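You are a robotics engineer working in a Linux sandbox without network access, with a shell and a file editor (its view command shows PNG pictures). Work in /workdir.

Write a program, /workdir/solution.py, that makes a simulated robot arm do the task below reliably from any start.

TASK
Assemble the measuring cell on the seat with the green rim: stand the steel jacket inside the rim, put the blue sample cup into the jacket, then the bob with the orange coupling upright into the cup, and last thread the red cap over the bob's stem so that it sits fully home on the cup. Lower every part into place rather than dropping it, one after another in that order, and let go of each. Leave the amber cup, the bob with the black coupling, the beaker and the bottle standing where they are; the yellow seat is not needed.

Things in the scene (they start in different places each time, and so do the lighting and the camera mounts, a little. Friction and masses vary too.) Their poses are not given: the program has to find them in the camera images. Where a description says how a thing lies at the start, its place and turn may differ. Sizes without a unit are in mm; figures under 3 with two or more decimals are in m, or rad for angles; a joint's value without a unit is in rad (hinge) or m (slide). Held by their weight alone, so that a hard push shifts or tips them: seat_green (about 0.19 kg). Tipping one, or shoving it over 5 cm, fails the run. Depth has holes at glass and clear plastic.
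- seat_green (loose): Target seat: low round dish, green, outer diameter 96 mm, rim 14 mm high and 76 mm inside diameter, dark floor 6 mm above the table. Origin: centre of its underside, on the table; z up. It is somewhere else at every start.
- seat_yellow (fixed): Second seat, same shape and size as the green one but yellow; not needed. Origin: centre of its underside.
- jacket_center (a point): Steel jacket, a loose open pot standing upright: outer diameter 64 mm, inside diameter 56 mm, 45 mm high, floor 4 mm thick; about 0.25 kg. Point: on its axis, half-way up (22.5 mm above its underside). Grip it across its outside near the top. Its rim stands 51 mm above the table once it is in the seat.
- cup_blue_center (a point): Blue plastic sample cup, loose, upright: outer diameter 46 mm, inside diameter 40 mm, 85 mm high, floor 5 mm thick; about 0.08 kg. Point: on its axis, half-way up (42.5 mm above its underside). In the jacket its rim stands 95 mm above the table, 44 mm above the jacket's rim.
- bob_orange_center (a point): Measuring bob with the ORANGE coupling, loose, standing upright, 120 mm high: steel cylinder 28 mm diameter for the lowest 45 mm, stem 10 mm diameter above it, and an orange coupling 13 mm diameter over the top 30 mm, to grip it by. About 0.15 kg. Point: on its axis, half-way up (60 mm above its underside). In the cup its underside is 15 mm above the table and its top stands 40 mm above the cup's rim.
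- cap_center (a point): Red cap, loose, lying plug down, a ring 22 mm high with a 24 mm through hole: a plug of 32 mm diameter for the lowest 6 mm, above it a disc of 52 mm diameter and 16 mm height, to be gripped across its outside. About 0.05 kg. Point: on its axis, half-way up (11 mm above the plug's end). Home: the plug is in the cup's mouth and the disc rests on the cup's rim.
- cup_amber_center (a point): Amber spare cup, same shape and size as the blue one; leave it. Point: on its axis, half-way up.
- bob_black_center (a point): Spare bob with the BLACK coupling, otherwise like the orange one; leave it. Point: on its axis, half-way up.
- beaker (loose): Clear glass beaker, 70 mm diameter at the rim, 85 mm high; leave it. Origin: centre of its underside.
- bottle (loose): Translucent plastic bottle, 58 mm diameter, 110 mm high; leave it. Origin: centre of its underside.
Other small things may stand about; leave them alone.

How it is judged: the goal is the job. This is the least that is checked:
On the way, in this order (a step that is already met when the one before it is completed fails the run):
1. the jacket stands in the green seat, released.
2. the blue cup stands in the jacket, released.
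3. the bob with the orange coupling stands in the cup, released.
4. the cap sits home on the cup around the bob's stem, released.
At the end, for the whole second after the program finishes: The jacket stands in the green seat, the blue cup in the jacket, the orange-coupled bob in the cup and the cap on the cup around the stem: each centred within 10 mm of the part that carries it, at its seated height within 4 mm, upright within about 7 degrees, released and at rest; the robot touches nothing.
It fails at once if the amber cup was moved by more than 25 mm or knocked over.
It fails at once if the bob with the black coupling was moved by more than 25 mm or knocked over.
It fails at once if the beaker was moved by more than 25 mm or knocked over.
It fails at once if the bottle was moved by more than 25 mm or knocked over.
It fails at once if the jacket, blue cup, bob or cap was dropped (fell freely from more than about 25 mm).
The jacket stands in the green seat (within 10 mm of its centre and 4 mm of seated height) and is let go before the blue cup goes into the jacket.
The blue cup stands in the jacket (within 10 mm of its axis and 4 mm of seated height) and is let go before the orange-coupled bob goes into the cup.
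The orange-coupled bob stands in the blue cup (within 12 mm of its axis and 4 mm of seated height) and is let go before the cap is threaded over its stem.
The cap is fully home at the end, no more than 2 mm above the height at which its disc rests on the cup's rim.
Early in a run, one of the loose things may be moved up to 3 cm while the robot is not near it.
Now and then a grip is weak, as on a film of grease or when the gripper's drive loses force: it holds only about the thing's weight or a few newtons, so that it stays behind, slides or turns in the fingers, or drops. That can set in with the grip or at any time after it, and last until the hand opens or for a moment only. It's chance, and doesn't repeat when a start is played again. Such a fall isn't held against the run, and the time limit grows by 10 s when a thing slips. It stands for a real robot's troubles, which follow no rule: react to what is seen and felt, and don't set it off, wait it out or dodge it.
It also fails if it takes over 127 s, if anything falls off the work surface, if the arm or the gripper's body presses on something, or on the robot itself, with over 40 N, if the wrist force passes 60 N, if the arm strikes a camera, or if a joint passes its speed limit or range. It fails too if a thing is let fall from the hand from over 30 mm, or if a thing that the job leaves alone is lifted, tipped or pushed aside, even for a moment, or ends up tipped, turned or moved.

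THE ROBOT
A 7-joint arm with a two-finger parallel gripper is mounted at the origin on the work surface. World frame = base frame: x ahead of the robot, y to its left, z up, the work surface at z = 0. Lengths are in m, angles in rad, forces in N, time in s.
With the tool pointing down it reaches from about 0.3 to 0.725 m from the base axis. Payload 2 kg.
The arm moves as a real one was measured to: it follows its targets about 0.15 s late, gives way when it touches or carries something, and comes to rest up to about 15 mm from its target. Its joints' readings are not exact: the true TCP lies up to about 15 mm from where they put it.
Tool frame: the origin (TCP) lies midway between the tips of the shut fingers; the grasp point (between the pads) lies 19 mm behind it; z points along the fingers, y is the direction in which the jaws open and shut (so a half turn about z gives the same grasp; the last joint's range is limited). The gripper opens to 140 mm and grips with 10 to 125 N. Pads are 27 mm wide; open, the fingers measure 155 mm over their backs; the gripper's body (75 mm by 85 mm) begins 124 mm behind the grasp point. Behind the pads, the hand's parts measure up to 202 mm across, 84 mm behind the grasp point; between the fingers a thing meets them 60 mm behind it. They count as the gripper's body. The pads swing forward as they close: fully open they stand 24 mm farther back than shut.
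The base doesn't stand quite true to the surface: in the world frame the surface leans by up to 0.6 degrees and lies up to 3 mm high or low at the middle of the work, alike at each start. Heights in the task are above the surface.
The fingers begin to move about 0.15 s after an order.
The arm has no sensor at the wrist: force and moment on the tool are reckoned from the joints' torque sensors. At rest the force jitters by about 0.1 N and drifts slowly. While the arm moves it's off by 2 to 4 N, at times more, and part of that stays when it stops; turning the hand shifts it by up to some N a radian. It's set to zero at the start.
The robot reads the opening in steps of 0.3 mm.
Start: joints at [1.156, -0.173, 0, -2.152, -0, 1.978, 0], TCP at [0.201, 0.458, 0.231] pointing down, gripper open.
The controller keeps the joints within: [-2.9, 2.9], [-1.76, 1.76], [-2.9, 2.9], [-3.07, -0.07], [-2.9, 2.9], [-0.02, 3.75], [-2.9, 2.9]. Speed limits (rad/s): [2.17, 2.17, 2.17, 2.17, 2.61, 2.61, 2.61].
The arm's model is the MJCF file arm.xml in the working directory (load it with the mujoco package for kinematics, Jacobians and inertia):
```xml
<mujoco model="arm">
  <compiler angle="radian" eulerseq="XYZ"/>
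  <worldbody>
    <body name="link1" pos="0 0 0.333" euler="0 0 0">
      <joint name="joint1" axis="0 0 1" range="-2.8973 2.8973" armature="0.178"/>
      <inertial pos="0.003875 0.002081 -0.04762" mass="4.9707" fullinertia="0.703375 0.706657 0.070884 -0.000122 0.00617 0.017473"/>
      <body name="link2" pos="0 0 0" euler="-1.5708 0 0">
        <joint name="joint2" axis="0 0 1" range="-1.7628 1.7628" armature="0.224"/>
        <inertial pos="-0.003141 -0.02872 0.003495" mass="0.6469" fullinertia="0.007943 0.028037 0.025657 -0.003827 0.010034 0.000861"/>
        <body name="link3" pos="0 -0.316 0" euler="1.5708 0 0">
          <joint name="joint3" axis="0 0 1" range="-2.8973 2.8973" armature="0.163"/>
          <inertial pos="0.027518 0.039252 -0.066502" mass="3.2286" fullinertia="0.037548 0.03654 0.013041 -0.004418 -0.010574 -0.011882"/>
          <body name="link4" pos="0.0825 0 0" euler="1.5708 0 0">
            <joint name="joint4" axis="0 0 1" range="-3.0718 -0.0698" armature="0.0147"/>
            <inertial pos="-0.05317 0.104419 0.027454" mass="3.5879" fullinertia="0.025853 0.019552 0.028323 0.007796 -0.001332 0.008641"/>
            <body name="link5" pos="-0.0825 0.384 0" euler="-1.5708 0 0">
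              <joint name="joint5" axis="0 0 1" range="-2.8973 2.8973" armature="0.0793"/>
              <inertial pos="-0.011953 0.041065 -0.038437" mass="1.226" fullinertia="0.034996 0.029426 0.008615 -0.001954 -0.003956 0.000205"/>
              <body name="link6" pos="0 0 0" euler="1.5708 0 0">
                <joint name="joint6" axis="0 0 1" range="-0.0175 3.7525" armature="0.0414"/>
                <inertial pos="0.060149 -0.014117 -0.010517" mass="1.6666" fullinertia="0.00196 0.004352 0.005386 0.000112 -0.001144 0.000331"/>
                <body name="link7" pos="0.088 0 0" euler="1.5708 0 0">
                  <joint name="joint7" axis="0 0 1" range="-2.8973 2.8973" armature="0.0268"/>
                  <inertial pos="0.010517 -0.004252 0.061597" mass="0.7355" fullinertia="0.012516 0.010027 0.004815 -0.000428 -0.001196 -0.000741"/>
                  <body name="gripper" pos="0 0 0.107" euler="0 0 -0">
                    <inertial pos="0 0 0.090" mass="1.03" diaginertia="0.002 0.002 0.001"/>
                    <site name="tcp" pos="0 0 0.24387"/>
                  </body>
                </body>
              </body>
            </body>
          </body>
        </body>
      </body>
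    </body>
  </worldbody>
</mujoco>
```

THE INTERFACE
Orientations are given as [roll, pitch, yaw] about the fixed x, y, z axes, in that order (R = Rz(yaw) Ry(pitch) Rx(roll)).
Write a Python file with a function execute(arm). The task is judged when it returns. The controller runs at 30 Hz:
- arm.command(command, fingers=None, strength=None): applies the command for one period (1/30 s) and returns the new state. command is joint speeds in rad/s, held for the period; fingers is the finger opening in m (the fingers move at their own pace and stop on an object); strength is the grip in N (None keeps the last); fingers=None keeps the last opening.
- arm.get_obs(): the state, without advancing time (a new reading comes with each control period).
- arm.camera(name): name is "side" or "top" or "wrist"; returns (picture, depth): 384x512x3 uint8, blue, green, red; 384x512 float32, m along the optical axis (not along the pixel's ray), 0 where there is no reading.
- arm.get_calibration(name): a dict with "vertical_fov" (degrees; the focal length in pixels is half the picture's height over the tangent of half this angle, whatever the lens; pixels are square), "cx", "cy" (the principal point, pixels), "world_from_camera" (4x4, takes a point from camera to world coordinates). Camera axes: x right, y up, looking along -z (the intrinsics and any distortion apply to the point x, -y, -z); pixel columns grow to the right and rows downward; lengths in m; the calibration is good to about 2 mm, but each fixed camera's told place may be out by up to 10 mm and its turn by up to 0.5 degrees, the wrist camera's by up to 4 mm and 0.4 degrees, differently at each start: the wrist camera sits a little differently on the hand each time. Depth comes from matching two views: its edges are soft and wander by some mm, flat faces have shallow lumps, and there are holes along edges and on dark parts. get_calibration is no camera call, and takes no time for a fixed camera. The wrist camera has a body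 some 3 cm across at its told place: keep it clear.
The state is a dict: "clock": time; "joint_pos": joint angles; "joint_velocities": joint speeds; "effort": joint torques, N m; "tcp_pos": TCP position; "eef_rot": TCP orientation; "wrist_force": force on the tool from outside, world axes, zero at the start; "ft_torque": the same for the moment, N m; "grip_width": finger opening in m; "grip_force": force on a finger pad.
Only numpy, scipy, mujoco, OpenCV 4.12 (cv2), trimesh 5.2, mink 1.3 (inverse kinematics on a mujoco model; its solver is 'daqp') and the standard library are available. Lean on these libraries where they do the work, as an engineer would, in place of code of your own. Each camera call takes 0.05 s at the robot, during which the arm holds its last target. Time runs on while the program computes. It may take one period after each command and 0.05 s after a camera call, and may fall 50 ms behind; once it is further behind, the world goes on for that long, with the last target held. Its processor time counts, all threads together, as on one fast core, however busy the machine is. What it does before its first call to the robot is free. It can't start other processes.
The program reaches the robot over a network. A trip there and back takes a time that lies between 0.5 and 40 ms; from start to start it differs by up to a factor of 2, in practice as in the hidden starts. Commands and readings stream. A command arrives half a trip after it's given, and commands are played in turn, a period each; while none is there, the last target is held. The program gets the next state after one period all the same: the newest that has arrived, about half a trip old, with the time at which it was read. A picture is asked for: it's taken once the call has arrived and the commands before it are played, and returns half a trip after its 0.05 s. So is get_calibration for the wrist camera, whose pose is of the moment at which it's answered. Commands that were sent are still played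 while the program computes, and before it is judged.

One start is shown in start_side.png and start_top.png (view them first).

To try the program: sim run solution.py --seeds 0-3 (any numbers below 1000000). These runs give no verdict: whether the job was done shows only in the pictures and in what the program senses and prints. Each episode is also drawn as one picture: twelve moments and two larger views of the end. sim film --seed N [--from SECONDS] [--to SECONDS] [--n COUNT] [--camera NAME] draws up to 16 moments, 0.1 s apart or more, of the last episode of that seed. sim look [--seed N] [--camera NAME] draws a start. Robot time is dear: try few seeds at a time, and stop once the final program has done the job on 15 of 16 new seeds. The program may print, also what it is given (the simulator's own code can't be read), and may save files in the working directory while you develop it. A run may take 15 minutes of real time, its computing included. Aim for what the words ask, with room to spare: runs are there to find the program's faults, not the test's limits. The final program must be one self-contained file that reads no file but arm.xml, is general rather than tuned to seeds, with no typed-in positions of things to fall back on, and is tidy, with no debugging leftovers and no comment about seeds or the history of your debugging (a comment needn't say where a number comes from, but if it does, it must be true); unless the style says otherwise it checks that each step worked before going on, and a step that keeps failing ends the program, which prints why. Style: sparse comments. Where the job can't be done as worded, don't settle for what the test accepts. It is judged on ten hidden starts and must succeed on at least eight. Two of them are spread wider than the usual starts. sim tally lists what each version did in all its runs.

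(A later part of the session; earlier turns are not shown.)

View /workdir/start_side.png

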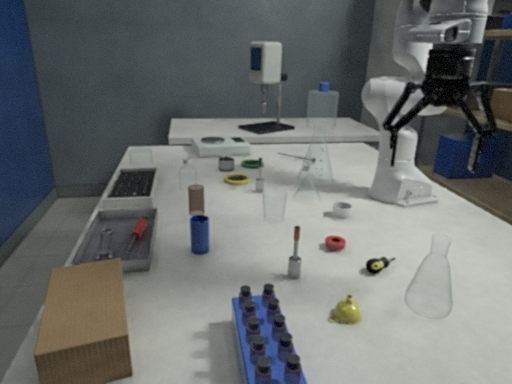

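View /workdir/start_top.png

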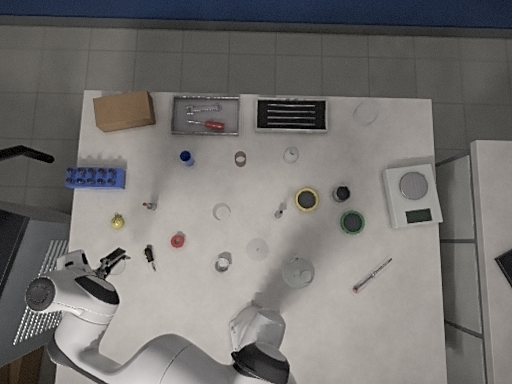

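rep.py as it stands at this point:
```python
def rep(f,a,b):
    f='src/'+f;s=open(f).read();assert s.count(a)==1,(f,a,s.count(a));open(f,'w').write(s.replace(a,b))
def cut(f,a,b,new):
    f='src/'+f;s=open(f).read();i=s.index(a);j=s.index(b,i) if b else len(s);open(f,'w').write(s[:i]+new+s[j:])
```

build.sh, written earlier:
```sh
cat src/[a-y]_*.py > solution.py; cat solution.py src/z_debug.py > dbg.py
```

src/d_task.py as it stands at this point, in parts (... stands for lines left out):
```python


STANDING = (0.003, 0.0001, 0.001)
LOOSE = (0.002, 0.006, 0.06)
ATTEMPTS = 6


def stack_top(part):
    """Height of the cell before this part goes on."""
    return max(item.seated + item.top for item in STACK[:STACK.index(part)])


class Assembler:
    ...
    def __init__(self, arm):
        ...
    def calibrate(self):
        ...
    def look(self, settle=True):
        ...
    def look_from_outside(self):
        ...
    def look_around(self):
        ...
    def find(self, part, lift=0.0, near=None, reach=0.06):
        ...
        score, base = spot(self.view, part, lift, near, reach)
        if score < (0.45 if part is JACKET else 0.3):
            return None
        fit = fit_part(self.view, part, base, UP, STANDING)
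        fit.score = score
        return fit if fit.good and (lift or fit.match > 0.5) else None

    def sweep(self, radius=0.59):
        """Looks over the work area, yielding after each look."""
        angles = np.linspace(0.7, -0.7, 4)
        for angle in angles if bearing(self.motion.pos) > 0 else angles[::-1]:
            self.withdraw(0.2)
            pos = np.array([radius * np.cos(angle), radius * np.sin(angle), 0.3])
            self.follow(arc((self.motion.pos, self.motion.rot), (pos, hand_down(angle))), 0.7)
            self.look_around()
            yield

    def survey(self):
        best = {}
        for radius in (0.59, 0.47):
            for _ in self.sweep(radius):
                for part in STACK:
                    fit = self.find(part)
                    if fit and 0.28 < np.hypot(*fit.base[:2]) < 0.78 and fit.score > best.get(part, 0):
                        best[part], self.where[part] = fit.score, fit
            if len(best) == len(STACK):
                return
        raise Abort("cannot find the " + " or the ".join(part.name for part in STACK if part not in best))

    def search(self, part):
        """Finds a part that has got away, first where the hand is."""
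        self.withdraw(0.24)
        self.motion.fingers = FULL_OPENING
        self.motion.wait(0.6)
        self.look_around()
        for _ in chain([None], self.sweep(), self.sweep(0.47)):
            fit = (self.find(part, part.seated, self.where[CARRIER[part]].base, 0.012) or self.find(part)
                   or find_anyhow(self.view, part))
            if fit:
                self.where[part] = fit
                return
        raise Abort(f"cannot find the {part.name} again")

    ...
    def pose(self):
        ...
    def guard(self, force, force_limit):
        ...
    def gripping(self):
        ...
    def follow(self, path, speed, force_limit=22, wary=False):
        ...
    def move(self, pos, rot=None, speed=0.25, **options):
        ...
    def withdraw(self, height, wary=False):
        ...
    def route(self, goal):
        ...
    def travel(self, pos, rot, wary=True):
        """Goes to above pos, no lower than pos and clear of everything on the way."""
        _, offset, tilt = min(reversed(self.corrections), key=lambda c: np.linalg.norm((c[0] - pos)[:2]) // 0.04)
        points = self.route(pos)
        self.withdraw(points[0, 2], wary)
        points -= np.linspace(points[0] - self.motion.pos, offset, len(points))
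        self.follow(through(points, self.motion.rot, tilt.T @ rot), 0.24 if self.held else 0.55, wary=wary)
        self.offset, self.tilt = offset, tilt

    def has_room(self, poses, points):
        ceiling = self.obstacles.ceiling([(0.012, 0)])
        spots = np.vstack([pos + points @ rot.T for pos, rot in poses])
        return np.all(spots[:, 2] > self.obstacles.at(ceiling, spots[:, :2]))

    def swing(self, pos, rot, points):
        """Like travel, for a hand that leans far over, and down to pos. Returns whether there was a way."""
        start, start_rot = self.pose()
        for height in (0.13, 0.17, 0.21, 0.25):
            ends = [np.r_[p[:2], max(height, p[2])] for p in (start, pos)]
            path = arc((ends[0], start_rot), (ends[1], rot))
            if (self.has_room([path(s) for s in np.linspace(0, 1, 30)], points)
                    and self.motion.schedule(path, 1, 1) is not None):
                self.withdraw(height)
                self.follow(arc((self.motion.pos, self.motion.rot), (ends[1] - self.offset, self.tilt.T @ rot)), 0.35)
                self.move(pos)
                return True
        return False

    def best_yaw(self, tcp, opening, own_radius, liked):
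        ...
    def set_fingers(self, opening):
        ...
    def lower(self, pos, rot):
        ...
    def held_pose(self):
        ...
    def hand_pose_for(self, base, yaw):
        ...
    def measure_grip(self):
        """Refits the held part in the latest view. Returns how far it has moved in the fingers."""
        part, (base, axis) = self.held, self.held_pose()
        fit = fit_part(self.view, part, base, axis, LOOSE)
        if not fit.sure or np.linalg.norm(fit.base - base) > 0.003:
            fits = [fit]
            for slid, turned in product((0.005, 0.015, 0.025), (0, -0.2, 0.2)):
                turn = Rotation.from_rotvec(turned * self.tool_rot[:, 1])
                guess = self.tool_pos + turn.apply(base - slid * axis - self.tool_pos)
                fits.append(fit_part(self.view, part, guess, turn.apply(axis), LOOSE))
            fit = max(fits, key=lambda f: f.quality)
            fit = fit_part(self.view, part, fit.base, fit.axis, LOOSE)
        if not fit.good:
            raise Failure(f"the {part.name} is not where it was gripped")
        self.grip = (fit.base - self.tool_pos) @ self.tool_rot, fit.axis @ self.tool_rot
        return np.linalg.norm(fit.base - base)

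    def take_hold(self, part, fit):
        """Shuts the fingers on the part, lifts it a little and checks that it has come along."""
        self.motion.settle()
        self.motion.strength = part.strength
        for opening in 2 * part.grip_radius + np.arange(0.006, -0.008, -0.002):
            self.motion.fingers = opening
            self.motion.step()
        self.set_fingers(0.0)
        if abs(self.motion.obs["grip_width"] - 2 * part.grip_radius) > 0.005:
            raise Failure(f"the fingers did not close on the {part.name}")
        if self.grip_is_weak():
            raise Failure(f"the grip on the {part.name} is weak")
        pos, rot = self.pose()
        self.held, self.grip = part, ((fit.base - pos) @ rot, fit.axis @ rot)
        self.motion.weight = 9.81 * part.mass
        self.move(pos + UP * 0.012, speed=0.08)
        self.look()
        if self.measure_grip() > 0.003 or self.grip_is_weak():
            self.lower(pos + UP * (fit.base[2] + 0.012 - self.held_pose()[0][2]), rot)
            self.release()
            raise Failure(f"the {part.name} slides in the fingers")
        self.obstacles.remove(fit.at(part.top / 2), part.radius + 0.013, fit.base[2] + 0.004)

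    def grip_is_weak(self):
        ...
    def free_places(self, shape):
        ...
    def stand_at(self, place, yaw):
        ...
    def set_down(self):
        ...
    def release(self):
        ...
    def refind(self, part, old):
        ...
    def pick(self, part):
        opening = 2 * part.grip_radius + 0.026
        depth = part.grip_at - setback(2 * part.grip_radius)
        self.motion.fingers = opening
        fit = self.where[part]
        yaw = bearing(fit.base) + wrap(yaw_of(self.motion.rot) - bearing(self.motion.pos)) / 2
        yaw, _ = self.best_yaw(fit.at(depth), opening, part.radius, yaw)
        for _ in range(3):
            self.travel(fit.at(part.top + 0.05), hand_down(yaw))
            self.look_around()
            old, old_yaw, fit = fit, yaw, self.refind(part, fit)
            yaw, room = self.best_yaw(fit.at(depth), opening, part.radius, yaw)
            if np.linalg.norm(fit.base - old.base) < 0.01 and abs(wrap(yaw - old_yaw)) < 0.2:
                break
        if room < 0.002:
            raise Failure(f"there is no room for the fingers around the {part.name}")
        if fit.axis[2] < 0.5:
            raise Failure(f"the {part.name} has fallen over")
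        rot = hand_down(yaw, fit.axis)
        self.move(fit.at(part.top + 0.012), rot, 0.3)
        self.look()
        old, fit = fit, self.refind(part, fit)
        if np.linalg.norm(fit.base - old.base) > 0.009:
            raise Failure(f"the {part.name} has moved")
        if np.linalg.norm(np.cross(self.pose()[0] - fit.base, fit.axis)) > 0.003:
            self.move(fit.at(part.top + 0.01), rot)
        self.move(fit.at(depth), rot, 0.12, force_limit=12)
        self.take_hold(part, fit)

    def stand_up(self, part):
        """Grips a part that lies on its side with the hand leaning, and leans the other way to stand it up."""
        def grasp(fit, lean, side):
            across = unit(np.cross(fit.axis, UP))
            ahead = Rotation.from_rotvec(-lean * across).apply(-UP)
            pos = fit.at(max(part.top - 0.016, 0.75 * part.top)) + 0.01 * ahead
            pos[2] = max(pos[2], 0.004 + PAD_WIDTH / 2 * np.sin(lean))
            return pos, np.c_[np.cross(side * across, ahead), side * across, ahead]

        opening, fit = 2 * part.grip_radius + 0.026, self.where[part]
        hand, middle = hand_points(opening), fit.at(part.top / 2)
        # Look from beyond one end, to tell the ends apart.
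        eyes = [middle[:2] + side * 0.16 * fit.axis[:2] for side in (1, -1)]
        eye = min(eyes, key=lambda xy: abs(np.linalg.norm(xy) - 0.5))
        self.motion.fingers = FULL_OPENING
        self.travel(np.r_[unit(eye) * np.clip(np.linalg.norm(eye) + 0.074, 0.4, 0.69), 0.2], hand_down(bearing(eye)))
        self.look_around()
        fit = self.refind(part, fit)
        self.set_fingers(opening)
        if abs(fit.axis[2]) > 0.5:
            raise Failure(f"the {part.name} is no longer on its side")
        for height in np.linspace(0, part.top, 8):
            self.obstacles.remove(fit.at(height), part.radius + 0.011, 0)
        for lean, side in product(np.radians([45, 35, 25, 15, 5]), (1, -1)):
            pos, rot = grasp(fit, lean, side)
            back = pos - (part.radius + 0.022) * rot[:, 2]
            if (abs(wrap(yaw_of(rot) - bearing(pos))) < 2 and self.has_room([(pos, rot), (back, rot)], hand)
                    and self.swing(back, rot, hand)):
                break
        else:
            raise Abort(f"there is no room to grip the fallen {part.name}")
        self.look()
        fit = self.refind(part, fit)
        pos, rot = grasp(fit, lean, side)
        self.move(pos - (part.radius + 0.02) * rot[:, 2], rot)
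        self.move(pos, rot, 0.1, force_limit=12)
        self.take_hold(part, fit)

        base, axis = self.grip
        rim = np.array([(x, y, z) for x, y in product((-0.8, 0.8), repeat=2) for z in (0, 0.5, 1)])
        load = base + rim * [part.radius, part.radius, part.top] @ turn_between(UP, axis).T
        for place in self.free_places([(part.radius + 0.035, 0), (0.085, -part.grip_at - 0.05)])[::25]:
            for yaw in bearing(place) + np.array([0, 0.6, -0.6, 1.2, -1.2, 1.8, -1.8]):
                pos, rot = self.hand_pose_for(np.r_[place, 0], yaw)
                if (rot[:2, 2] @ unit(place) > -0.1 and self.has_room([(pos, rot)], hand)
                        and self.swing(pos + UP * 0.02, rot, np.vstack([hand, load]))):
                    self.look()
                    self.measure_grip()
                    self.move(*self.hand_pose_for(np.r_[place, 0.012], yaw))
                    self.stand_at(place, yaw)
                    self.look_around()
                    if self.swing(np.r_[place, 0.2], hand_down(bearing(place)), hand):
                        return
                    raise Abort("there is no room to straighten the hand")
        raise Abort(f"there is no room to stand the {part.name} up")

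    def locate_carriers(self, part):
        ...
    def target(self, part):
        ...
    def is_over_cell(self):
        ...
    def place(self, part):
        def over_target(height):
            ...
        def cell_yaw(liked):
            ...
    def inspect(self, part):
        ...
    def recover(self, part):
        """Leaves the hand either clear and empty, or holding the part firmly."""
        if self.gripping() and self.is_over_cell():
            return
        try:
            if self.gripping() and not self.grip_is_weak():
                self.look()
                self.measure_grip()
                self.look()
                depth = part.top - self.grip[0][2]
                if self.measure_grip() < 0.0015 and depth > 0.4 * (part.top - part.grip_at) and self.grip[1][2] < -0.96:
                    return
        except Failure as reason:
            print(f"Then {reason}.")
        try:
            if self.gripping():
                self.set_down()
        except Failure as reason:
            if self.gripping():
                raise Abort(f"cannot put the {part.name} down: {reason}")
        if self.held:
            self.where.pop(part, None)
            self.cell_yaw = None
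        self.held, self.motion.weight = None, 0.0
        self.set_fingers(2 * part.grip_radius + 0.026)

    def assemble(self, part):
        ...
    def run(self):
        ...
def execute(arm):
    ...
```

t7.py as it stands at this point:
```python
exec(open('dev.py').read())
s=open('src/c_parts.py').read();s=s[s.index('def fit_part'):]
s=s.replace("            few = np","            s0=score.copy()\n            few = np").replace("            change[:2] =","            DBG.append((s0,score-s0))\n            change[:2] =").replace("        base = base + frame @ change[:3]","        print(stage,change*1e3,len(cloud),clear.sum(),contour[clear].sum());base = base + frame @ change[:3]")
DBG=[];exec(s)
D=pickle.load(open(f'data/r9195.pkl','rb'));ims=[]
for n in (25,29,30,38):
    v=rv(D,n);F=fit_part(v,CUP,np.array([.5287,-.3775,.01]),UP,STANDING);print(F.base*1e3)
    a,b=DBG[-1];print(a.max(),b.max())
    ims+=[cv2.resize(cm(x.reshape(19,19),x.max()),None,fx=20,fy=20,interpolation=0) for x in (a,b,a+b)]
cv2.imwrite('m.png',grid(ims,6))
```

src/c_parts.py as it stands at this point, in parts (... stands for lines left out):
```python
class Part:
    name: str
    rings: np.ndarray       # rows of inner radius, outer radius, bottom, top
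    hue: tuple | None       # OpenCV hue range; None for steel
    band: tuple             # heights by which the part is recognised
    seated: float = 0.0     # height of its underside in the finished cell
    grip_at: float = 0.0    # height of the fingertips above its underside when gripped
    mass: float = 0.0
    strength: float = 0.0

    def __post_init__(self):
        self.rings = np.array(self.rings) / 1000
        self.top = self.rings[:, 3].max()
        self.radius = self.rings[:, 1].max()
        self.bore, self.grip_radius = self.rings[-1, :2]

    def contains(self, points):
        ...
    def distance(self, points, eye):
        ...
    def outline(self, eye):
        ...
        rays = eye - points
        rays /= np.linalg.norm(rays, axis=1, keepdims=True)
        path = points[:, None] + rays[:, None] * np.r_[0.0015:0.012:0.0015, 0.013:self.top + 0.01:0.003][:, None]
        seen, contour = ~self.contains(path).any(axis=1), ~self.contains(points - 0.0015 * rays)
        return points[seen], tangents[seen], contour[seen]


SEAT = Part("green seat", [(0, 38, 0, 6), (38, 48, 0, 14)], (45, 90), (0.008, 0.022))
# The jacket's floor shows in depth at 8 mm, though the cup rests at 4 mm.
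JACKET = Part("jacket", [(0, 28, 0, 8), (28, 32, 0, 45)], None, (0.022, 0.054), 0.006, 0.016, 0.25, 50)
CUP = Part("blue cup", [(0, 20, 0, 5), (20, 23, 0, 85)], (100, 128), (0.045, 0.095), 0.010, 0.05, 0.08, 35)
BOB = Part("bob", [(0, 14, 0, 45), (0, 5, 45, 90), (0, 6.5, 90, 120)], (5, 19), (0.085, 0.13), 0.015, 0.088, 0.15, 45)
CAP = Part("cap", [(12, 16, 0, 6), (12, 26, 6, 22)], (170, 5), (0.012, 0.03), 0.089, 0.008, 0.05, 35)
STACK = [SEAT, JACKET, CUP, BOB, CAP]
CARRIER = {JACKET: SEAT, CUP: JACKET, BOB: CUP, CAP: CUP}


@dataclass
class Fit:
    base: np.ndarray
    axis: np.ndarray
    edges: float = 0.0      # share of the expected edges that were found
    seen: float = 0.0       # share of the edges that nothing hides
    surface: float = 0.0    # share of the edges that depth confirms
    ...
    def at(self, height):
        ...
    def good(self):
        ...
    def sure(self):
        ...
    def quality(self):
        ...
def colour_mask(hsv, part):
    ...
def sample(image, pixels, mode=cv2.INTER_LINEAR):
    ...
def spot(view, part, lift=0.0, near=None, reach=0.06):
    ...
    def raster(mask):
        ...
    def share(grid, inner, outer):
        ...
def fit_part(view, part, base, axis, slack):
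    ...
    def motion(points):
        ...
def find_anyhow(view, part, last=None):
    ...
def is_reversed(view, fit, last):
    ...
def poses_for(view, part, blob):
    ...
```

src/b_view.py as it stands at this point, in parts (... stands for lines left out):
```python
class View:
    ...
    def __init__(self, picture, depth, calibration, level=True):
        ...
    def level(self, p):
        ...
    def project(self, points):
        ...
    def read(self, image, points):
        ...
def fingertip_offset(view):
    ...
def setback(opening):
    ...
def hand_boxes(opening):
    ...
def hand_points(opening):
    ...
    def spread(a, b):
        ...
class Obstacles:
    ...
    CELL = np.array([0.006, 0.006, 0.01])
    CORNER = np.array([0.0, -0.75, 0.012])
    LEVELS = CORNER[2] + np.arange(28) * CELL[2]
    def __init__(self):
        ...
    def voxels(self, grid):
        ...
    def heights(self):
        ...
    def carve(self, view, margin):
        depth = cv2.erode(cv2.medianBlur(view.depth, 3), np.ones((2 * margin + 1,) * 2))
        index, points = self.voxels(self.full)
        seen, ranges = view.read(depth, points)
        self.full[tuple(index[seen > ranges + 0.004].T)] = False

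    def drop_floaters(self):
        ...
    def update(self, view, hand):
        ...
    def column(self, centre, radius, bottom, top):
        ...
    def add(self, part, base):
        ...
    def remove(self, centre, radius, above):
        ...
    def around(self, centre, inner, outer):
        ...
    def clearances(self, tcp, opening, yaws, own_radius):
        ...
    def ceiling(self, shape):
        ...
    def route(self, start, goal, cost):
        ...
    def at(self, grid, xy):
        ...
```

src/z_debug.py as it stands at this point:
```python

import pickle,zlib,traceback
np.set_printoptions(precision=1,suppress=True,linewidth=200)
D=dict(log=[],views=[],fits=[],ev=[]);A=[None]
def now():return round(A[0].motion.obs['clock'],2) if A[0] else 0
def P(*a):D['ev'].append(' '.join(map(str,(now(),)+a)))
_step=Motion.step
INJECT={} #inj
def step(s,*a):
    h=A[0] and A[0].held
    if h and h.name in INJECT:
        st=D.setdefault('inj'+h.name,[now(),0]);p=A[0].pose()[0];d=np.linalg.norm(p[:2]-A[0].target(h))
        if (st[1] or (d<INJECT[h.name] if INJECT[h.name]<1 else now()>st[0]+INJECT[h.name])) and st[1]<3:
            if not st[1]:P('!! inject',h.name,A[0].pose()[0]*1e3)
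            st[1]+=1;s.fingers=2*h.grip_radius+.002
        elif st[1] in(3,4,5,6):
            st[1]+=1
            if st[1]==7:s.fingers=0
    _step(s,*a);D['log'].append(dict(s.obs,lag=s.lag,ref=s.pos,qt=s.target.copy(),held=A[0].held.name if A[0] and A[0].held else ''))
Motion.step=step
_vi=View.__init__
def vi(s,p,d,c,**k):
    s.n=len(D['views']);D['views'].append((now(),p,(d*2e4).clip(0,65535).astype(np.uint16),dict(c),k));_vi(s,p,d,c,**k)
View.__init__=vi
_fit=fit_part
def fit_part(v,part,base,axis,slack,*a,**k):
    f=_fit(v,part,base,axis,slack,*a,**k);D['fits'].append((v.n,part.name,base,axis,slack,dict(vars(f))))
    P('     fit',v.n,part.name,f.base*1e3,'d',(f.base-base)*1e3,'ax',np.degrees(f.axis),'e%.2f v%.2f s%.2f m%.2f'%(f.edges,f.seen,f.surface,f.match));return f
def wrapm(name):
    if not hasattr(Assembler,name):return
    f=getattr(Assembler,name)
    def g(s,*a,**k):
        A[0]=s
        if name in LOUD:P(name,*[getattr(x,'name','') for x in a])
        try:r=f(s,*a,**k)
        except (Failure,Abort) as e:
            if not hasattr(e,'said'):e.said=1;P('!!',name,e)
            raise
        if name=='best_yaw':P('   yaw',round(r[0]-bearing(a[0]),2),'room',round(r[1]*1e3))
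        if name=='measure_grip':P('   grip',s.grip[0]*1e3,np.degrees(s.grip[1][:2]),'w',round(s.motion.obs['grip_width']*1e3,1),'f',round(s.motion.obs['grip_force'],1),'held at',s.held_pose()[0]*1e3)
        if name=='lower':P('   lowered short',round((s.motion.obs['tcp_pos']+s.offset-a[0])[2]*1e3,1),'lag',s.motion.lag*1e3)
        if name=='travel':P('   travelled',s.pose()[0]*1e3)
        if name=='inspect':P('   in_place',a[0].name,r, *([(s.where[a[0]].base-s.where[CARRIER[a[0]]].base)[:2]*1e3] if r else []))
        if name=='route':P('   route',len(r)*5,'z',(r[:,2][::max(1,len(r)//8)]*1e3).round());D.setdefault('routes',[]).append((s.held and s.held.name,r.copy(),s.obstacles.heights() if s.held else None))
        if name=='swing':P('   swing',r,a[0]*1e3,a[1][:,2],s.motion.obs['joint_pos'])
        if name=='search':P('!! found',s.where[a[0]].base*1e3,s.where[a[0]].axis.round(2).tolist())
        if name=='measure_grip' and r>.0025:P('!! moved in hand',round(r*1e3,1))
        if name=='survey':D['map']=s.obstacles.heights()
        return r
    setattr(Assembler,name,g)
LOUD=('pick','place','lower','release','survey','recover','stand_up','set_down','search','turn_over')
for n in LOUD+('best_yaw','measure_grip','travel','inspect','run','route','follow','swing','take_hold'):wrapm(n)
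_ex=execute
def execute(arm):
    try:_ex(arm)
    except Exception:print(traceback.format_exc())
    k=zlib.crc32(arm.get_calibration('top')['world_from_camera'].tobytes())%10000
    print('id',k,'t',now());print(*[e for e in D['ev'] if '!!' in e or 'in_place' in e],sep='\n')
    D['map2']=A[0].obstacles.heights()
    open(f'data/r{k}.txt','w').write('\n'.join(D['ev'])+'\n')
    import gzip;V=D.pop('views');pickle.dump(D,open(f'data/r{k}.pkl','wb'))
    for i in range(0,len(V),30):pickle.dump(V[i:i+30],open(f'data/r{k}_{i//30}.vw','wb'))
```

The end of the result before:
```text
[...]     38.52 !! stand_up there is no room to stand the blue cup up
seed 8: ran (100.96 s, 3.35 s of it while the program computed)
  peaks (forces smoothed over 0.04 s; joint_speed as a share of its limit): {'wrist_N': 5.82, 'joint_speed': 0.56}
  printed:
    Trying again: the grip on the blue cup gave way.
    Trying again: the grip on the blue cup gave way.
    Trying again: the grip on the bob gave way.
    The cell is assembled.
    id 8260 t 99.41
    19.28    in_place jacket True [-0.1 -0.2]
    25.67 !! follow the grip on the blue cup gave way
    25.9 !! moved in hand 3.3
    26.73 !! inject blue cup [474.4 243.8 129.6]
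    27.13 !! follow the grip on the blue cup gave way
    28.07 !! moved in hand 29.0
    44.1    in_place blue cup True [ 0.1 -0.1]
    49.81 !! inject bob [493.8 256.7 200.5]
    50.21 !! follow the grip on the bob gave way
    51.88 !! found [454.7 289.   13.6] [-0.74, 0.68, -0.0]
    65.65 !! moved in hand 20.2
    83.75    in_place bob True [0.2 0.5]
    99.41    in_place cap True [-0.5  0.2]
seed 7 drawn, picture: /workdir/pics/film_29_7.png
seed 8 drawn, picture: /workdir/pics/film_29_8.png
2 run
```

```bash
cd /workdir; sed -n '/^51.88 stand/,/^73/p' data/r8260.txt | grep -v " fit " ;  grep "^65.65" data/r8260.txt | head -3; sed -n '/stand_up/,$p' data/r4624.txt | grep -v " fit " | head -30; python - <<'E'
import sys;sys.argv=['']
exec(open('dev.py').read())
a=[]
for k,n in ((8817,None),(4624,None)):
    D=loadr(k);n=D['fits'][-1][0];a+=[np.hstack([cv2.resize(rv(D,n).picture,(580,435)),mapim(D['map2'])])]
cv2.imwrite('m.png',np.vstack(a))
E
```

View /workdir/m.png

```text
51.88 stand_up bob
51.88    route 365 z [239. 230. 216. 202. 200. 200. 200. 200. 200.]
53.52    travelled [334.  499.5 200. ]
56.87    swing True [369.8 370.5  42.3] [ 0.3 -0.3 -0.9] [ 1.   0.2  0.  -2.2 -0.6  2.3 -0.9]
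59.57    grip [-91.3  -0.5  40.2] [51.6  0.6] w 9.6 f 44.8 held at [451.5 297.8  23.8]
59.57    swing False [380.  368.7 119.7] [ 0.7  0.6 -0.4] [ 1.   0.3  0.  -2.2 -0.6  2.3 -0.9]
59.57    swing False [381.2 367.1 119.7] [ 0.9  0.1 -0.4] [ 1.   0.3  0.  -2.2 -0.6  2.3 -0.9]
59.57    swing False [367.9 380.8 119.7] [ 0.6  0.6 -0.4] [ 1.   0.3  0.  -2.2 -0.6  2.3 -0.9]
59.57    swing False [369.2 379.2 119.7] [ 0.9  0.2 -0.4] [ 1.   0.3  0.  -2.2 -0.6  2.3 -0.9]
59.57    swing False [404.1 362.6 119.7] [ 0.7  0.6 -0.4] [ 1.   0.3  0.  -2.2 -0.6  2.3 -0.9]
59.57    swing False [405.2 361.  119.7] [ 0.9  0.1 -0.4] [ 1.   0.3  0.  -2.2 -0.6  2.3 -0.9]
59.57    swing False [374.1 338.6 119.7] [ 0.7  0.6 -0.4] [ 1.   0.3  0.  -2.2 -0.6  2.3 -0.9]
59.57    swing False [375.2 337.  119.7] [ 0.9  0.1 -0.4] [ 1.   0.3  0.  -2.2 -0.6  2.3 -0.9]
65.42    swing True [375.2 335.  119.7] [ 0.8 -0.4 -0.4] [ 1.3  0.3 -0.  -2.3 -1.1  1.8  2.6]
65.65    grip [-80.4  -0.3  57.2] [46.7  0.3] w 9.6 f 45.3 held at [389.3 319.3  22.2]
65.65 !! moved in hand 20.2
66.47 lower  
67.93    lowered short -0.1 lag [-0.4 -0.3 -3. ]
67.93 release
71.75    swing True [372. 336. 200.] [ 0.  0. -1.] [ 0.7 -0.2 -0.  -2.2 -0.   2.1  0. ]
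71.75 pick bob
71.75    yaw 0.0 room 100
71.75    route 15 z [200. 200. 200.]
71.98    travelled [372. 336. 200.]
72.12    yaw 0.01 room 100
75.02    grip [ 0.6 -0.1 88.7] [-0.4  0. ] w 10.7 f 43.7 held at [377.1 334.2  11.8]
75.02 place bob
75.02    yaw 0.0 room 87
75.02    route 375 z [126. 126. 126. 126. 126. 130. 163. 198. 217.]
77.83    travelled [572.4 209.4 218.4]
78.03    grip [ 0.7 -0.1 88.8] [-0.5  0. ] w 10.7 f 43.7 held at [571.2 209.7 129.5]
78.03    yaw 0.01 room 86
78.03    route 50 z [218. 218. 217. 216. 215. 213. 211. 209. 207. 206.]
78.78    travelled [543.8 191.4 205.8]
79.28    grip [ 0.7 -0.2 88.6] [-0.5  0. ] w 10.7 f 43.7 held at [543.  191.6 113.6]
79.9 lower  
82.53    lowered short -0.0 lag [-0.3 -0.4 -3. ]
82.53    grip [-1.2  0.5 88.6] [ 0.6 -0.3] w 10.7 f 44.1 held at [543.5 190.6  15.1]
82.53 release
83.75    in_place bob True [0.2 0.5]
83.75 pick cap
83.75    yaw -0.52 room 11
83.75    route 595 z [175. 159. 142. 120.  99. 118. 127. 127. 127.]
86.08    travelled [ 609.9 -362.3  121.3]
86.31    yaw -0.61 room 27
89.27    grip [ 0.2 -0.1  6.9] [0.2 0. ] w 50.2 f 34.8 held at [ 610.9 -363.    11.6]
89.27 place cap
89.27    yaw 0.01 room 78
89.27    route 875 z [107.  58.  67.  58.  63.  37.  38. 114. 164.]
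94.84    travelled [544.1 191.3 163.9]
95.34    grip [ 0.3 -0.1  6.8] [0.1 0.1] w 50.2 f 34.8 held at [543.6 191.  153.4]
95.96 lower  
98.16    lowered short -0.6 lag [ 0.1 -0.6 -3.1]
98.16    grip [-0.4  0.   6.7] [0.4 0.1] w 50.2 f 35.0 held at [543.9 191.4  88.8]
98.16 release
99.41    in_place cap True [-0.5  0.2]
65.65      fit 37 bob [370.1 327.4  20.1] d [-1.5 -1.2  0.5] ax [ 1.7  1.  57.3] e0.75 v0.74 s0.84 m0.34
65.65      fit 37 bob [370.5 328.5  17.5] d [-1.1 -0.   2.9] ax [ 1.3  0.1 57.3] e0.69 v0.76 s0.81 m0.31
65.65      fit 37 bob [360.7 335.2  18.3] d [ 7.6 -2.8  1. ] ax [ 7.3 -4.3 56.7] e0.56 v0.78 s0.57 m0.36
31.03 stand_up blue cup
31.03    route 260 z [241. 237. 228. 218. 209. 201. 200. 200. 200.]
32.44    travelled [ 350.8 -337.5  200. ]
35.6    swing True [ 414.3 -268.6   54.1] [ 0.4  0.1 -0.9] [-0.7 -0.1  0.  -2.7  0.9  2.8 -1.6]
38.52    grip [62.1  0.3 19.5] [-52.   -0.2] w 44.8 f 35.9 held at [ 501.6 -257.5   34.2]
38.52    swing False [ 444.  -264.1   84.6] [ 0.6  0.6 -0.4] [-0.6  0.   0.  -2.6  1.   2.8 -1.7]
38.52    swing False [ 449.8 -245.9   84.6] [ 0.6  0.7 -0.4] [-0.6  0.   0.  -2.6  1.   2.8 -1.7]
38.52    swing False [ 456.1 -282.2   84.6] [ 0.7  0.6 -0.4] [-0.6  0.   0.  -2.6  1.   2.8 -1.7]
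38.52    swing False [ 456.2 -288.3   84.6] [ 0.7  0.6 -0.4] [-0.6  0.   0.  -2.6  1.   2.8 -1.7]
38.52    swing False [ 474.  -276.    84.6] [ 0.6  0.6 -0.4] [-0.6  0.   0.  -2.6  1.   2.8 -1.7]
38.52    swing False [ 479.7 -251.8   84.6] [ 0.6  0.7 -0.4] [-0.6  0.   0.  -2.6  1.   2.8 -1.7]
38.52    swing False [ 399.2 -254.    84.6] [-0.3 -0.9 -0.4] [-0.6  0.   0.  -2.6  1.   2.8 -1.7]
38.52    swing False [ 408.  -240.1   84.6] [ 0.6  0.6 -0.4] [-0.6  0.   0.  -2.6  1.   2.8 -1.7]
38.52    swing False [ 411.7 -230.1   84.6] [-0.2 -0.9 -0.4] [-0.6  0.   0.  -2.6  1.   2.8 -1.7]
38.52    swing False [ 419.7 -215.7   84.6] [ 0.6  0.7 -0.4] [-0.6  0.   0.  -2.6  1.   2.8 -1.7]
38.52    swing False [ 380.7 -283.7   84.6] [-0.4 -0.8 -0.4] [-0.6  0.   0.  -2.6  1.   2.8 -1.7]
38.52    swing False [ 410.3 -337.6   84.6] [-0.4 -0.8 -0.4] [-0.6  0.   0.  -2.6  1.   2.8 -1.7]
38.52    swing False [ 420.7 -324.9   84.6] [ 0.7  0.6 -0.4] [-0.6  0.   0.  -2.6  1.   2.8 -1.7]
38.52    swing False [ 381.4 -230.    84.6] [-0.3 -0.9 -0.4] [-0.6  0.   0.  -2.6  1.   2.8 -1.7]
38.52    swing False [ 389.9 -215.9   84.6] [ 0.6  0.7 -0.4] [-0.6  0.   0.  -2.6  1.   2.8 -1.7]
38.52    swing False [ 380.1 -325.5   84.6] [-0.4 -0.8 -0.4] [-0.6  0.   0.  -2.6  1.   2.8 -1.7]
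38.52    swing False [ 485.1 -197.3   84.6] [ 0.5  0.7 -0.4] [-0.6  0.   0.  -2.6  1.   2.8 -1.7]
38.52    swing False [ 375.6 -218.1   84.6] [-0.3 -0.9 -0.4] [-0.6  0.   0.  -2.6  1.   2.8 -1.7]
38.52    swing False [ 373.9 -337.4   84.6] [-0.4 -0.8 -0.4] [-0.6  0.   0.  -2.6  1.   2.8 -1.7]
38.52    swing False [ 394.1 -194.2   84.6] [-0.2 -0.9 -0.4] [-0.6  0.   0.  -2.6  1.   2.8 -1.7]
38.52    swing False [ 478.8 -173.1   84.6] [ 0.5  0.8 -0.4] [-0.6  0.   0.  -2.6  1.   2.8 -1.7]
38.52    swing False [ 338.1 -295.5   84.6] [-0.4 -0.8 -0.4] [-0.6  0.   0.  -2.6  1.   2.8 -1.7]
38.52    swing False [ 349.8 -331.3   84.6] [-0.4 -0.8 -0.4] [-0.6  0.   0.  -2.6  1.   2.8 -1.7]
38.52    swing False [ 325.7 -313.3   84.6] [-0.5 -0.8 -0.4] [-0.6  0.   0.  -2.6  1.   2.8 -1.7]
38.52    swing False [ 466.3 -130.7   84.6] [ 0.5  0.8 -0.4] [-0.6  0.   0.  -2.6  1.   2.8 -1.7]
```

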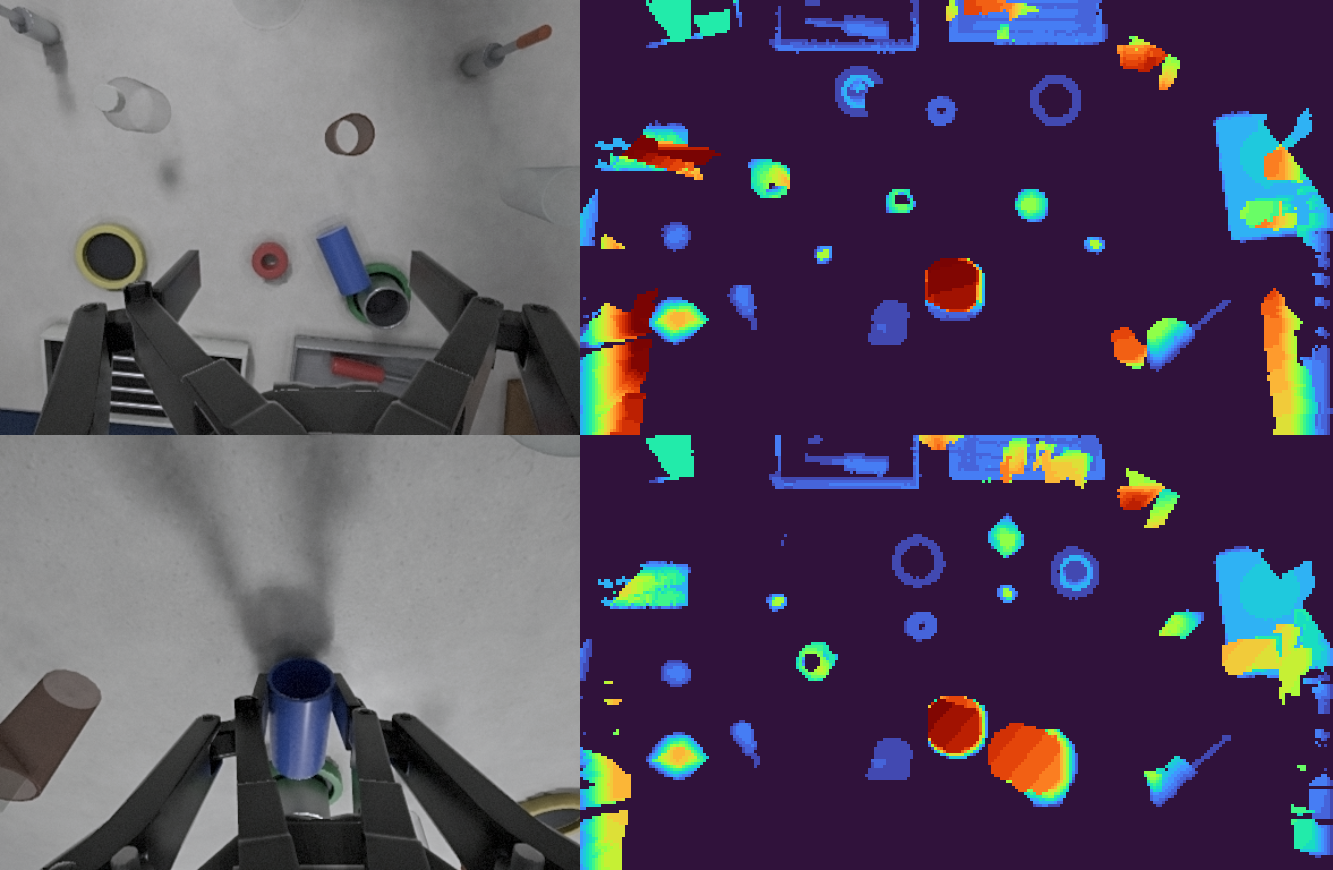

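```bash
cd /workdir; python - <<'E'
from rep import *
f='d_task.py'
rep(f,"        self.follow(through(points, self.motion.rot, tilt.T @ rot), 0.24 if self.held else 0.55, wary=wary)","        speed = self.held.speed if self.held else 0.55\n        self.follow(through(points, self.motion.rot, tilt.T @ rot), speed, wary=wary)")
rep(f,"np.array([0, 0.6, -0.6, 1.2, -1.2, 1.8, -1.8])","np.array([1.6, -1.6, 1.2, -1.2, 2, -2, 0.7, -0.7, 2.4, -2.4, 0])")
rep(f,"(rot[:2, 2] @ unit(place) > -0.1 and self.has_room([(pos, rot)], hand)\n                        and self.swing(pos + UP * 0.02, rot, np.vstack([hand, load]))):","self.has_room([(pos, rot)], hand, ceiling) and self.swing(pos + UP * 0.02, rot, hand_and_load, ceiling):")
rep(f,"        load = base + rim * [part.radius, part.radius, part.top] @ turn_between(UP, axis).T\n","        hand_and_load = np.vstack([hand, base + rim * [part.radius, part.radius, part.top] @ turn_between(UP, axis).T])\n")
rep(f,"    def has_room(self, poses, points):\n        ceiling = self.obstacles.ceiling([(0.012, 0)])\n","    def has_room(self, poses, points, ceiling):\n")
rep(f,"def swing(self, pos, rot, points):","def swing(self, pos, rot, points, ceiling):")
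rep(f,"np.linspace(0, 1, 30)], points)","np.linspace(0, 1, 30)], points, ceiling)")
rep(f,"(back, rot)], hand)\n                    and self.swing(back, rot, hand)):","(back, rot)], hand, ceiling)\n                    and self.swing(back, rot, hand, ceiling)):")
rep(f,"        for lean, side in product(","        ceiling = self.obstacles.ceiling([(0.012, 0)])\n        for lean, side in product(")
rep(f,"hand_down(bearing(place)), hand):","hand_down(bearing(place)), hand, ceiling):")
rep(f,"        self.move(pos, rot, 0.1, force_limit=12)\n        self.take_hold(part, fit)","        self.move(pos, rot, 0.1, force_limit=12)\n        self.take_hold(part, fit, 1.6 * part.strength)")
rep(f,"        self.take_hold(part, fit)\n","        self.take_hold(part, fit, part.strength)\n")
rep(f,"def take_hold(self, part, fit):","def take_hold(self, part, fit, strength):")
rep(f,"self.motion.strength = part.strength","self.motion.strength = strength")
f='c_parts.py'
rep(f,"    strength: float = 0.0\n","    strength: float = 0.0\n    speed: float = 0.0      # top speed at which it is carried\n")
cut(f,"SEAT = Part(","STACK = [",'''SEAT = Part("green seat", [(0, 38, 0, 6), (38, 48, 0, 14)], (45, 90), (0.008, 0.022))
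# The jacket's floor shows in depth at 8 mm, though the cup rests at 4 mm.
JACKET = Part("jacket", [(0, 28, 0, 8), (28, 32, 0, 45)], None, (0.022, 0.054),
              seated=0.006, grip_at=0.016, mass=0.25, strength=50, speed=0.25)
CUP = Part("blue cup", [(0, 20, 0, 5), (20, 23, 0, 85)], (100, 128), (0.045, 0.095),
           seated=0.010, grip_at=0.052, mass=0.08, strength=35, speed=0.16)
BOB = Part("bob", [(0, 14, 0, 45), (0, 5, 45, 90), (0, 6.5, 90, 120)], (5, 19), (0.085, 0.13),
           seated=0.015, grip_at=0.089, mass=0.15, strength=45, speed=0.16)
CAP = Part("cap", [(12, 16, 0, 6), (12, 26, 6, 22)], (170, 5), (0.012, 0.03),
           seated=0.089, grip_at=0.008, mass=0.05, strength=35, speed=0.22)
''')
E
sh build.sh; cat > t10.py <<'E'
exec(open('dev.py').read())
from collections import Counter
from multiprocessing import Pool
class Fake:
    def get_obs(s):return dict(joint_pos=np.array([1.156,-0.173,0,-2.152,0,1.978,0]),tcp_pos=np.array([.201,.458,.231]),eef_rot=np.array([np.pi,0,1.156]),grip_width=.05)
class T(Assembler):
    def calibrate(s):pass
    def follow(s,path,*a,**k):
        m=s.motion
        if m.schedule(path,1,1) is None:raise Failure('unreach')
        m.pos,m.rot=path(1);m.refs.append(m.trial.q.copy())
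    def look(s,*a):pass
    look_around=measure_grip=look
    def set_fingers(s,o):pass
    def refind(s,p,f):return f
    def take_hold(s,part,fit,st):
        pos,rot=s.pose();s.held,s.grip=part,((fit.base-pos)@rot,fit.axis@rot);s.lean=round(np.degrees(np.arccos(-rot[2,2])));s.move(pos+UP*.012)
    def stand_at(s,place,yaw):
        s.move(*s.hand_pose_for(np.r_[place,0],yaw));p=s.held;s.held=None;s.withdraw(p.top+.04)
def one(i):
    rng=np.random.default_rng(i);H=loadr([4624,8817,8260,6997][i%4])['map2'];S=T(Fake());S.corrections=[(np.zeros(3),np.zeros(3),np.eye(3))]
    S.obstacles.full=H[...,None]>S.obstacles.LEVELS;part=[CUP,BOB][i//4%2];C=S.obstacles.ceiling([(part.radius+.005,0)])
    while 1:
        r,a,h=rng.uniform(.42,.66),rng.uniform(-.7,.7),rng.uniform(0,6.3);ax=np.array([np.cos(h),np.sin(h),0]);f=Fit(np.array([r*np.cos(a),r*np.sin(a),part.radius])-ax*part.top/2,ax)
        if S.obstacles.at(C,np.array([f.at(x)[:2] for x in np.linspace(0,part.top,6)])).max()==0:break
    S.where[part]=f;S.lean=None;t=time.process_time()
    try:S.stand_up(part);res='ok'
    except (Abort,Failure) as e:res=str(e)[:28]
    return part.name,res,S.lean,time.process_time()-t
R=Pool(4).map(one,range(64));print(*sorted(Counter(r[:3] for r in R).items(),key=str),sep='\n');print(np.percentile([r[3] for r in R],[50,90,100]))
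E
OMP_NUM_THREADS=1 python t10.py
```

```text
(('blue cup', 'ok', 15), 2)
(('blue cup', 'ok', 25), 4)
(('blue cup', 'ok', 35), 5)
(('blue cup', 'ok', 45), 8)
(('blue cup', 'ok', 5), 1)
(('blue cup', 'there is no room to grip the', None), 8)
(('blue cup', 'there is no room to stand th', 15), 1)
(('blue cup', 'there is no room to stand th', 5), 2)
(('blue cup', 'unreach', None), 1)
(('bob', 'ok', 15), 4)
(('bob', 'ok', 25), 2)
(('bob', 'ok', 35), 4)
(('bob', 'ok', 45), 5)
(('bob', 'ok', 5), 1)
(('bob', 'there is no room to grip the', None), 14)
(('bob', 'there is no room to stand th', 25), 1)
(('bob', 'there is no room to stand th', 35), 1)
[ 0.2  0.3 30.7]
```

```bash
cd /workdir; python - <<'E'
s=open('t10.py').read()
s=s.replace("    def look(s,*a):pass","""    def has_room(s,poses,points,ceiling):
        r=Assembler.has_room(s,poses,points,ceiling)
        if not s.held and s.lean is None:
            sp=np.vstack([pos+points@rot.T for pos,rot in poses]);c=s.obstacles.at(ceiling,sp[:,:2]);bad=sp[:,2]<=c
            s.why.append('.' if r else ('P' if len(poses)>2 else 'G')+'%d/%d'%(-np.tile(points,(len(poses),1))[bad][0,2]*1e3,c[bad][0]*1e3))
        return r
    def look(s,*a):pass""").replace("S.lean=None;","S.lean=None;S.why=[];").replace("res=str(e)[:28]","res=str(e)[:28];S.lean or print(part.name,round(r,2),round(wrap(h-a),1),*S.why)")
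open('t11.py','w').write(s.replace('range(64)','range(40)'))
E
OMP_NUM_THREADS=1 python t11.py | cut -c1-200
```

```text
blue cup 0.44 2.9 . . . . . . . . . . . . . .
bob 0.49 0.8 G17/29 G17/29 G0/29 G17/29 G17/29
bob 0.43 2.7 G51/129 G51/139 G34/79 G51/79 G52/79
bob 0.43 -3.0 G51/209 G51/209 G51/129 G51/259 G103/209
blue cup 0.5 -0.3 G4/59 G4/59 G4/59 G4/59 G4/59
bob 0.54 0.8 G0/39 G0/89 G0/89 G0/39 G0/39
bob 0.55 2.5 G17/49 G0/49 G0/49 G17/49 G0/49
blue cup 0.63 -0.2 G4/119 G4/119 G4/119 G4/119 G4/119
bob 0.61 -2.0 G0/29 G0/29 G0/29 G0/29 G0/29 G0/29 G17/29 G0/29 G0/29 G0/29
bob 0.51 1.0 G314/189 G66/99 G66/129 G66/129 G66/129
bob 0.45 -1.1 G34/49 G17/69 G17/69 G17/69 G17/79
bob 0.43 0.3 G66/89 G66/89 G83/89 G66/89 G66/89
bob 0.54 -1.4 G66/99 G66/89 G66/99 G66/99 G66/99 G66/99 G66/99 G66/99 G66/99 G66/99
blue cup 0.45 -2.5 G56/139 G73/129 G90/129 G73/169 G56/109
blue cup 0.66 0.4 G4/19 G4/19 G4/19 G4/19 G4/19
blue cup 0.54 0.8 G56/89 G56/69 G70/99 G70/99 G70/129
(('blue cup', 'ok', 15), 2)
(('blue cup', 'ok', 25), 2)
(('blue cup', 'ok', 35), 2)
(('blue cup', 'ok', 45), 4)
(('blue cup', 'ok', 5), 1)
(('blue cup', 'there is no room to grip the', None), 5)
(('blue cup', 'there is no room to stand th', 15), 1)
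(('blue cup', 'there is no room to stand th', 5), 2)
(('blue cup', 'unreach', None), 1)
(('bob', 'ok', 15), 2)
(('bob', 'ok', 25), 1)
(('bob', 'ok', 35), 3)
(('bob', 'ok', 45), 2)
(('bob', 'ok', 5), 1)
(('bob', 'there is no room to grip the', None), 10)
(('bob', 'there is no room to stand th', 35), 1)
[ 0.2  0.3 23.5]
```

```bash
cd /workdir; python - <<'E'
from rep import *
f='b_view.py'
rep(f,"        depth = cv2.erode(cv2.medianBlur(view.depth, 3), np.ones((2 * margin + 1,) * 2))\n",'''        beside = cv2.erode(np.where(view.valid, view.depth, np.float32(9)), np.ones((5, 5)))
        dark_hole = ~view.valid & (view.hsv[..., 2] < 0.35 * TABLE_GREY) & (beside < 9)
        depth = cv2.medianBlur(np.where(dark_hole, beside, view.depth), 3)
        depth = cv2.erode(depth, np.ones((2 * margin + 1,) * 2))
''')
f='d_task.py'
rep(f,"-part.grip_at - 0.05)])[::25]:","-part.grip_at - 0.05)])[:1200:30]:")
rep(f,"        start, start_rot = self.pose()\n","        start, start_rot = self.pose()\n        self.motion.trial.update(self.motion.refs[-1])\n        if not self.motion.reaches(pos, rot, 12):\n            return False\n")
rep(f,"    def sweep(self, radius=0.59):","    def sweep(self, radius, stops):")
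rep(f,"np.linspace(0.7, -0.7, 4)","np.linspace(0.7, -0.7, stops)")
rep(f,"        for radius in (0.59, 0.47):\n            for _ in self.sweep(radius):","        for sweep in SWEEPS:\n            for _ in self.sweep(*sweep):")
rep(f,"chain([None], self.sweep(), self.sweep(0.47))","chain([None], *(self.sweep(*sweep) for sweep in SWEEPS))")
rep(f,"ATTEMPTS = 6\n","ATTEMPTS = 6\nSWEEPS = ((0.59, 4), (0.47, 4), (0.67, 6))  # radius, stops\n")
rep(f,"product((0.005, 0.015, 0.025), (0, -0.2, 0.2))","product((-0.006, 0.006, 0.018, 0.03), (0, -0.2, 0.2))")
rep(f,"        if self.gripping() and self.is_over_cell():","        if self.gripping() and self.grip_is_weak() and self.is_over_cell():")
rep(f,"def execute(arm):\n","def execute(arm):\n    cv2.setNumThreads(1)\n")
f='z_debug.py'
rep(f,"    k=zlib","""    S=A[0];print('end',now())
    if not S.held:
        S.withdraw(.3);S.follow(arc((S.motion.pos,S.motion.rot),(np.array([.201,.4566,.3]),hand_down(1.156))),.7);S.motion.wait(.3);D['after']=[arm.camera(n)[0] for n in('top','side')]
    D['before']=[D['views'][1][1],D['views'][2][1]]
    k=zlib""")
E
sh build.sh; OMP_NUM_THREADS=1 python t10.py; sim run dbg.py --seeds 100-107
```

```text
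(('blue cup', 'ok', 15), 1)
(('blue cup', 'ok', 25), 3)
(('blue cup', 'ok', 35), 5)
(('blue cup', 'ok', 45), 8)
(('blue cup', 'ok', 5), 1)
(('blue cup', 'there is no room to grip the', None), 8)
(('blue cup', 'there is no room to stand th', 15), 2)
(('blue cup', 'there is no room to stand th', 5), 2)
(('blue cup', 'there is no room to straight', 25), 1)
(('blue cup', 'unreach', 15), 1)
(('bob', 'ok', 15), 2)
(('bob', 'ok', 25), 2)
(('bob', 'ok', 35), 4)
(('bob', 'ok', 45), 5)
(('bob', 'ok', 5), 1)
(('bob', 'there is no room to grip the', None), 14)
(('bob', 'there is no room to stand th', 15), 1)
(('bob', 'there is no room to stand th', 25), 1)
(('bob', 'there is no room to stand th', 35), 1)
(('bob', 'there is no room to straight', 15), 1)
[0.2 0.2 3.1]
seed 100: ran (65.06 s, 1.71 s of it while the program computed)
  peaks (forces smoothed over 0.04 s; joint_speed as a share of its limit): {'wrist_N': 4.98, 'joint_speed': 0.54}
  printed:
    The cell is assembled.
    end 60.2
    id 9025 t 63.57
    19.12    in_place jacket True [-0.8  0.5]
    32.73    in_place blue cup True [-0.7  0.6]
    48.75    in_place bob True [-0.9  0.6]
    60.2    in_place cap True [-1.3  1.2]
seed 101: ran (85.66 s, 1.68 s of it while the program computed)
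  peaks (forces smoothed over 0.04 s; joint_speed as a share of its limit): {'wrist_N': 4.92, 'joint_speed': 0.55}
  printed:
    Trying again: the grip on the blue cup is weak.
    Trying again: the grip on the cap is weak.
    Trying again: the grip on the cap gave way.
    The cell is assembled.
    end 80.58
    id 357 t 84.09
    18.1    in_place jacket True [-0.7  0.6]
    23.64 !! take_hold the grip on the blue cup is weak
    39.28    in_place blue cup True [-0.7  0.8]
    51.36    in_place bob True [-0.3  1.2]
    56.61 !! take_hold the grip on the cap is weak
    62.96 !! follow the grip on the cap gave way
    80.58    in_place cap True [-0.8  0.8]
seed 102: ran (63.7 s, 1.68 s of it while the program computed)
  peaks (forces smoothed over 0.04 s; joint_speed as a share of its limit): {'wrist_N': 5.97, 'joint_speed': 0.55}
  printed:
    Trying again: the grip on the jacket is weak.
    The cell is assembled.
    end 59.25
    id 824 t 62.22
    10.89 !! take_hold the grip on the jacket is weak
    22.81    in_place jacket True [-0.2 -0.3]
    34.52    in_place blue cup True [-0.6  0.9]
    47.92    in_place bob True [ 0.2 -0.4]
    59.25    in_place cap True [-0.7 -0. ]
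seed 103: ran (63.83 s, 1.69 s of it while the program computed)
  peaks (forces smoothed over 0.04 s; joint_speed as a share of its limit): {'wrist_N': 5.25, 'joint_speed': 0.55}
  printed:
    Trying again: the grip on the jacket gave way.
    The cell is assembled.
    end 59.57
    id 9298 t 62.28
    14.18 !! follow the grip on the jacket gave way
    14.44 !! moved in hand 2.9
    21.38    in_place jacket True [-0.5  0.5]
    34.4    in_place blue cup True [-0.5  0.6]
    47.33    in_place bob True [0.2 0.2]
    59.57    in_place cap True [-0.8  0.1]
seed 104: ran (63.4 s, 1.7 s of it while the program computed)
  peaks (forces smoothed over 0.04 s; joint_speed as a share of its limit): {'wrist_N': 5.31, 'joint_speed': 0.55}
  printed:
    The cell is assembled.
    end 58.43
    id 7842 t 61.88
    18.73    in_place jacket True [-0.8  0.4]
    30.07    in_place blue cup True [-0.7  1.1]
    42.42    in_place bob True [-0.3  0.2]
    58.43    in_place cap True [-0.7  1. ]
seed 105: ran (69.02 s, 1.77 s of it while the program computed)
  peaks (forces smoothed over 0.04 s; joint_speed as a share of its limit): {'wrist_N': 4.62, 'joint_speed': 0.54}
  printed:
    The cell is assembled.
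    end 63.98
    id 8535 t 67.54
    19.96    in_place jacket True [-0.   0.7]
    36.2    in_place blue cup True [-0.3  1. ]
    50.97    in_place bob True [-0.7  1.3]
    63.98    in_place cap True [-1.2  0.9]
seed 106: ran (66.18 s, 1.99 s of it while the program computed)
  peaks (forces smoothed over 0.04 s; joint_speed as a share of its limit): {'wrist_N': 5.18, 'joint_speed': 0.55}
  printed:
    The cell is assembled.
    end 61.44
    id 7366 t 64.67
    21.22    in_place jacket True [-0.2  0.6]
    32.69    in_place blue cup True [-0.4  0.3]
    50.27    in_place bob True [-0.3  0.5]
    61.44    in_place cap True [-0.7  1.3]
seed 107: ran (61.01 s, 1.66 s of it while the program computed)
  peaks (forces smoothed over 0.04 s; joint_speed as a share of its limit): {'wrist_N': 4.71, 'joint_speed': 0.55}
  printed:
    The cell is assembled.
    end 56.55
    id 5757 t 59.53
    18.45    in_place jacket True [-0.1  0.7]
    30.95    in_place blue cup True [-0.3  0.7]
    45.06    in_place bob True [0.2 0.2]
    56.55    in_place cap True [-0.6  0.2]
seed 100 drawn, picture: /workdir/pics/film_37_100.png
seed 101 drawn, picture: /workdir/pics/film_37_101.png
seed 102 drawn, picture: /workdir/pics/film_37_102.png
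seed 103 drawn, picture: /workdir/pics/film_37_103.png
seed 104 drawn, picture: /workdir/pics/film_37_104.png
seed 105 drawn, picture: /workdir/pics/film_37_105.png
seed 106 drawn, picture: /workdir/pics/film_37_106.png
seed 107 drawn, picture: /workdir/pics/film_37_107.png
8 run
```

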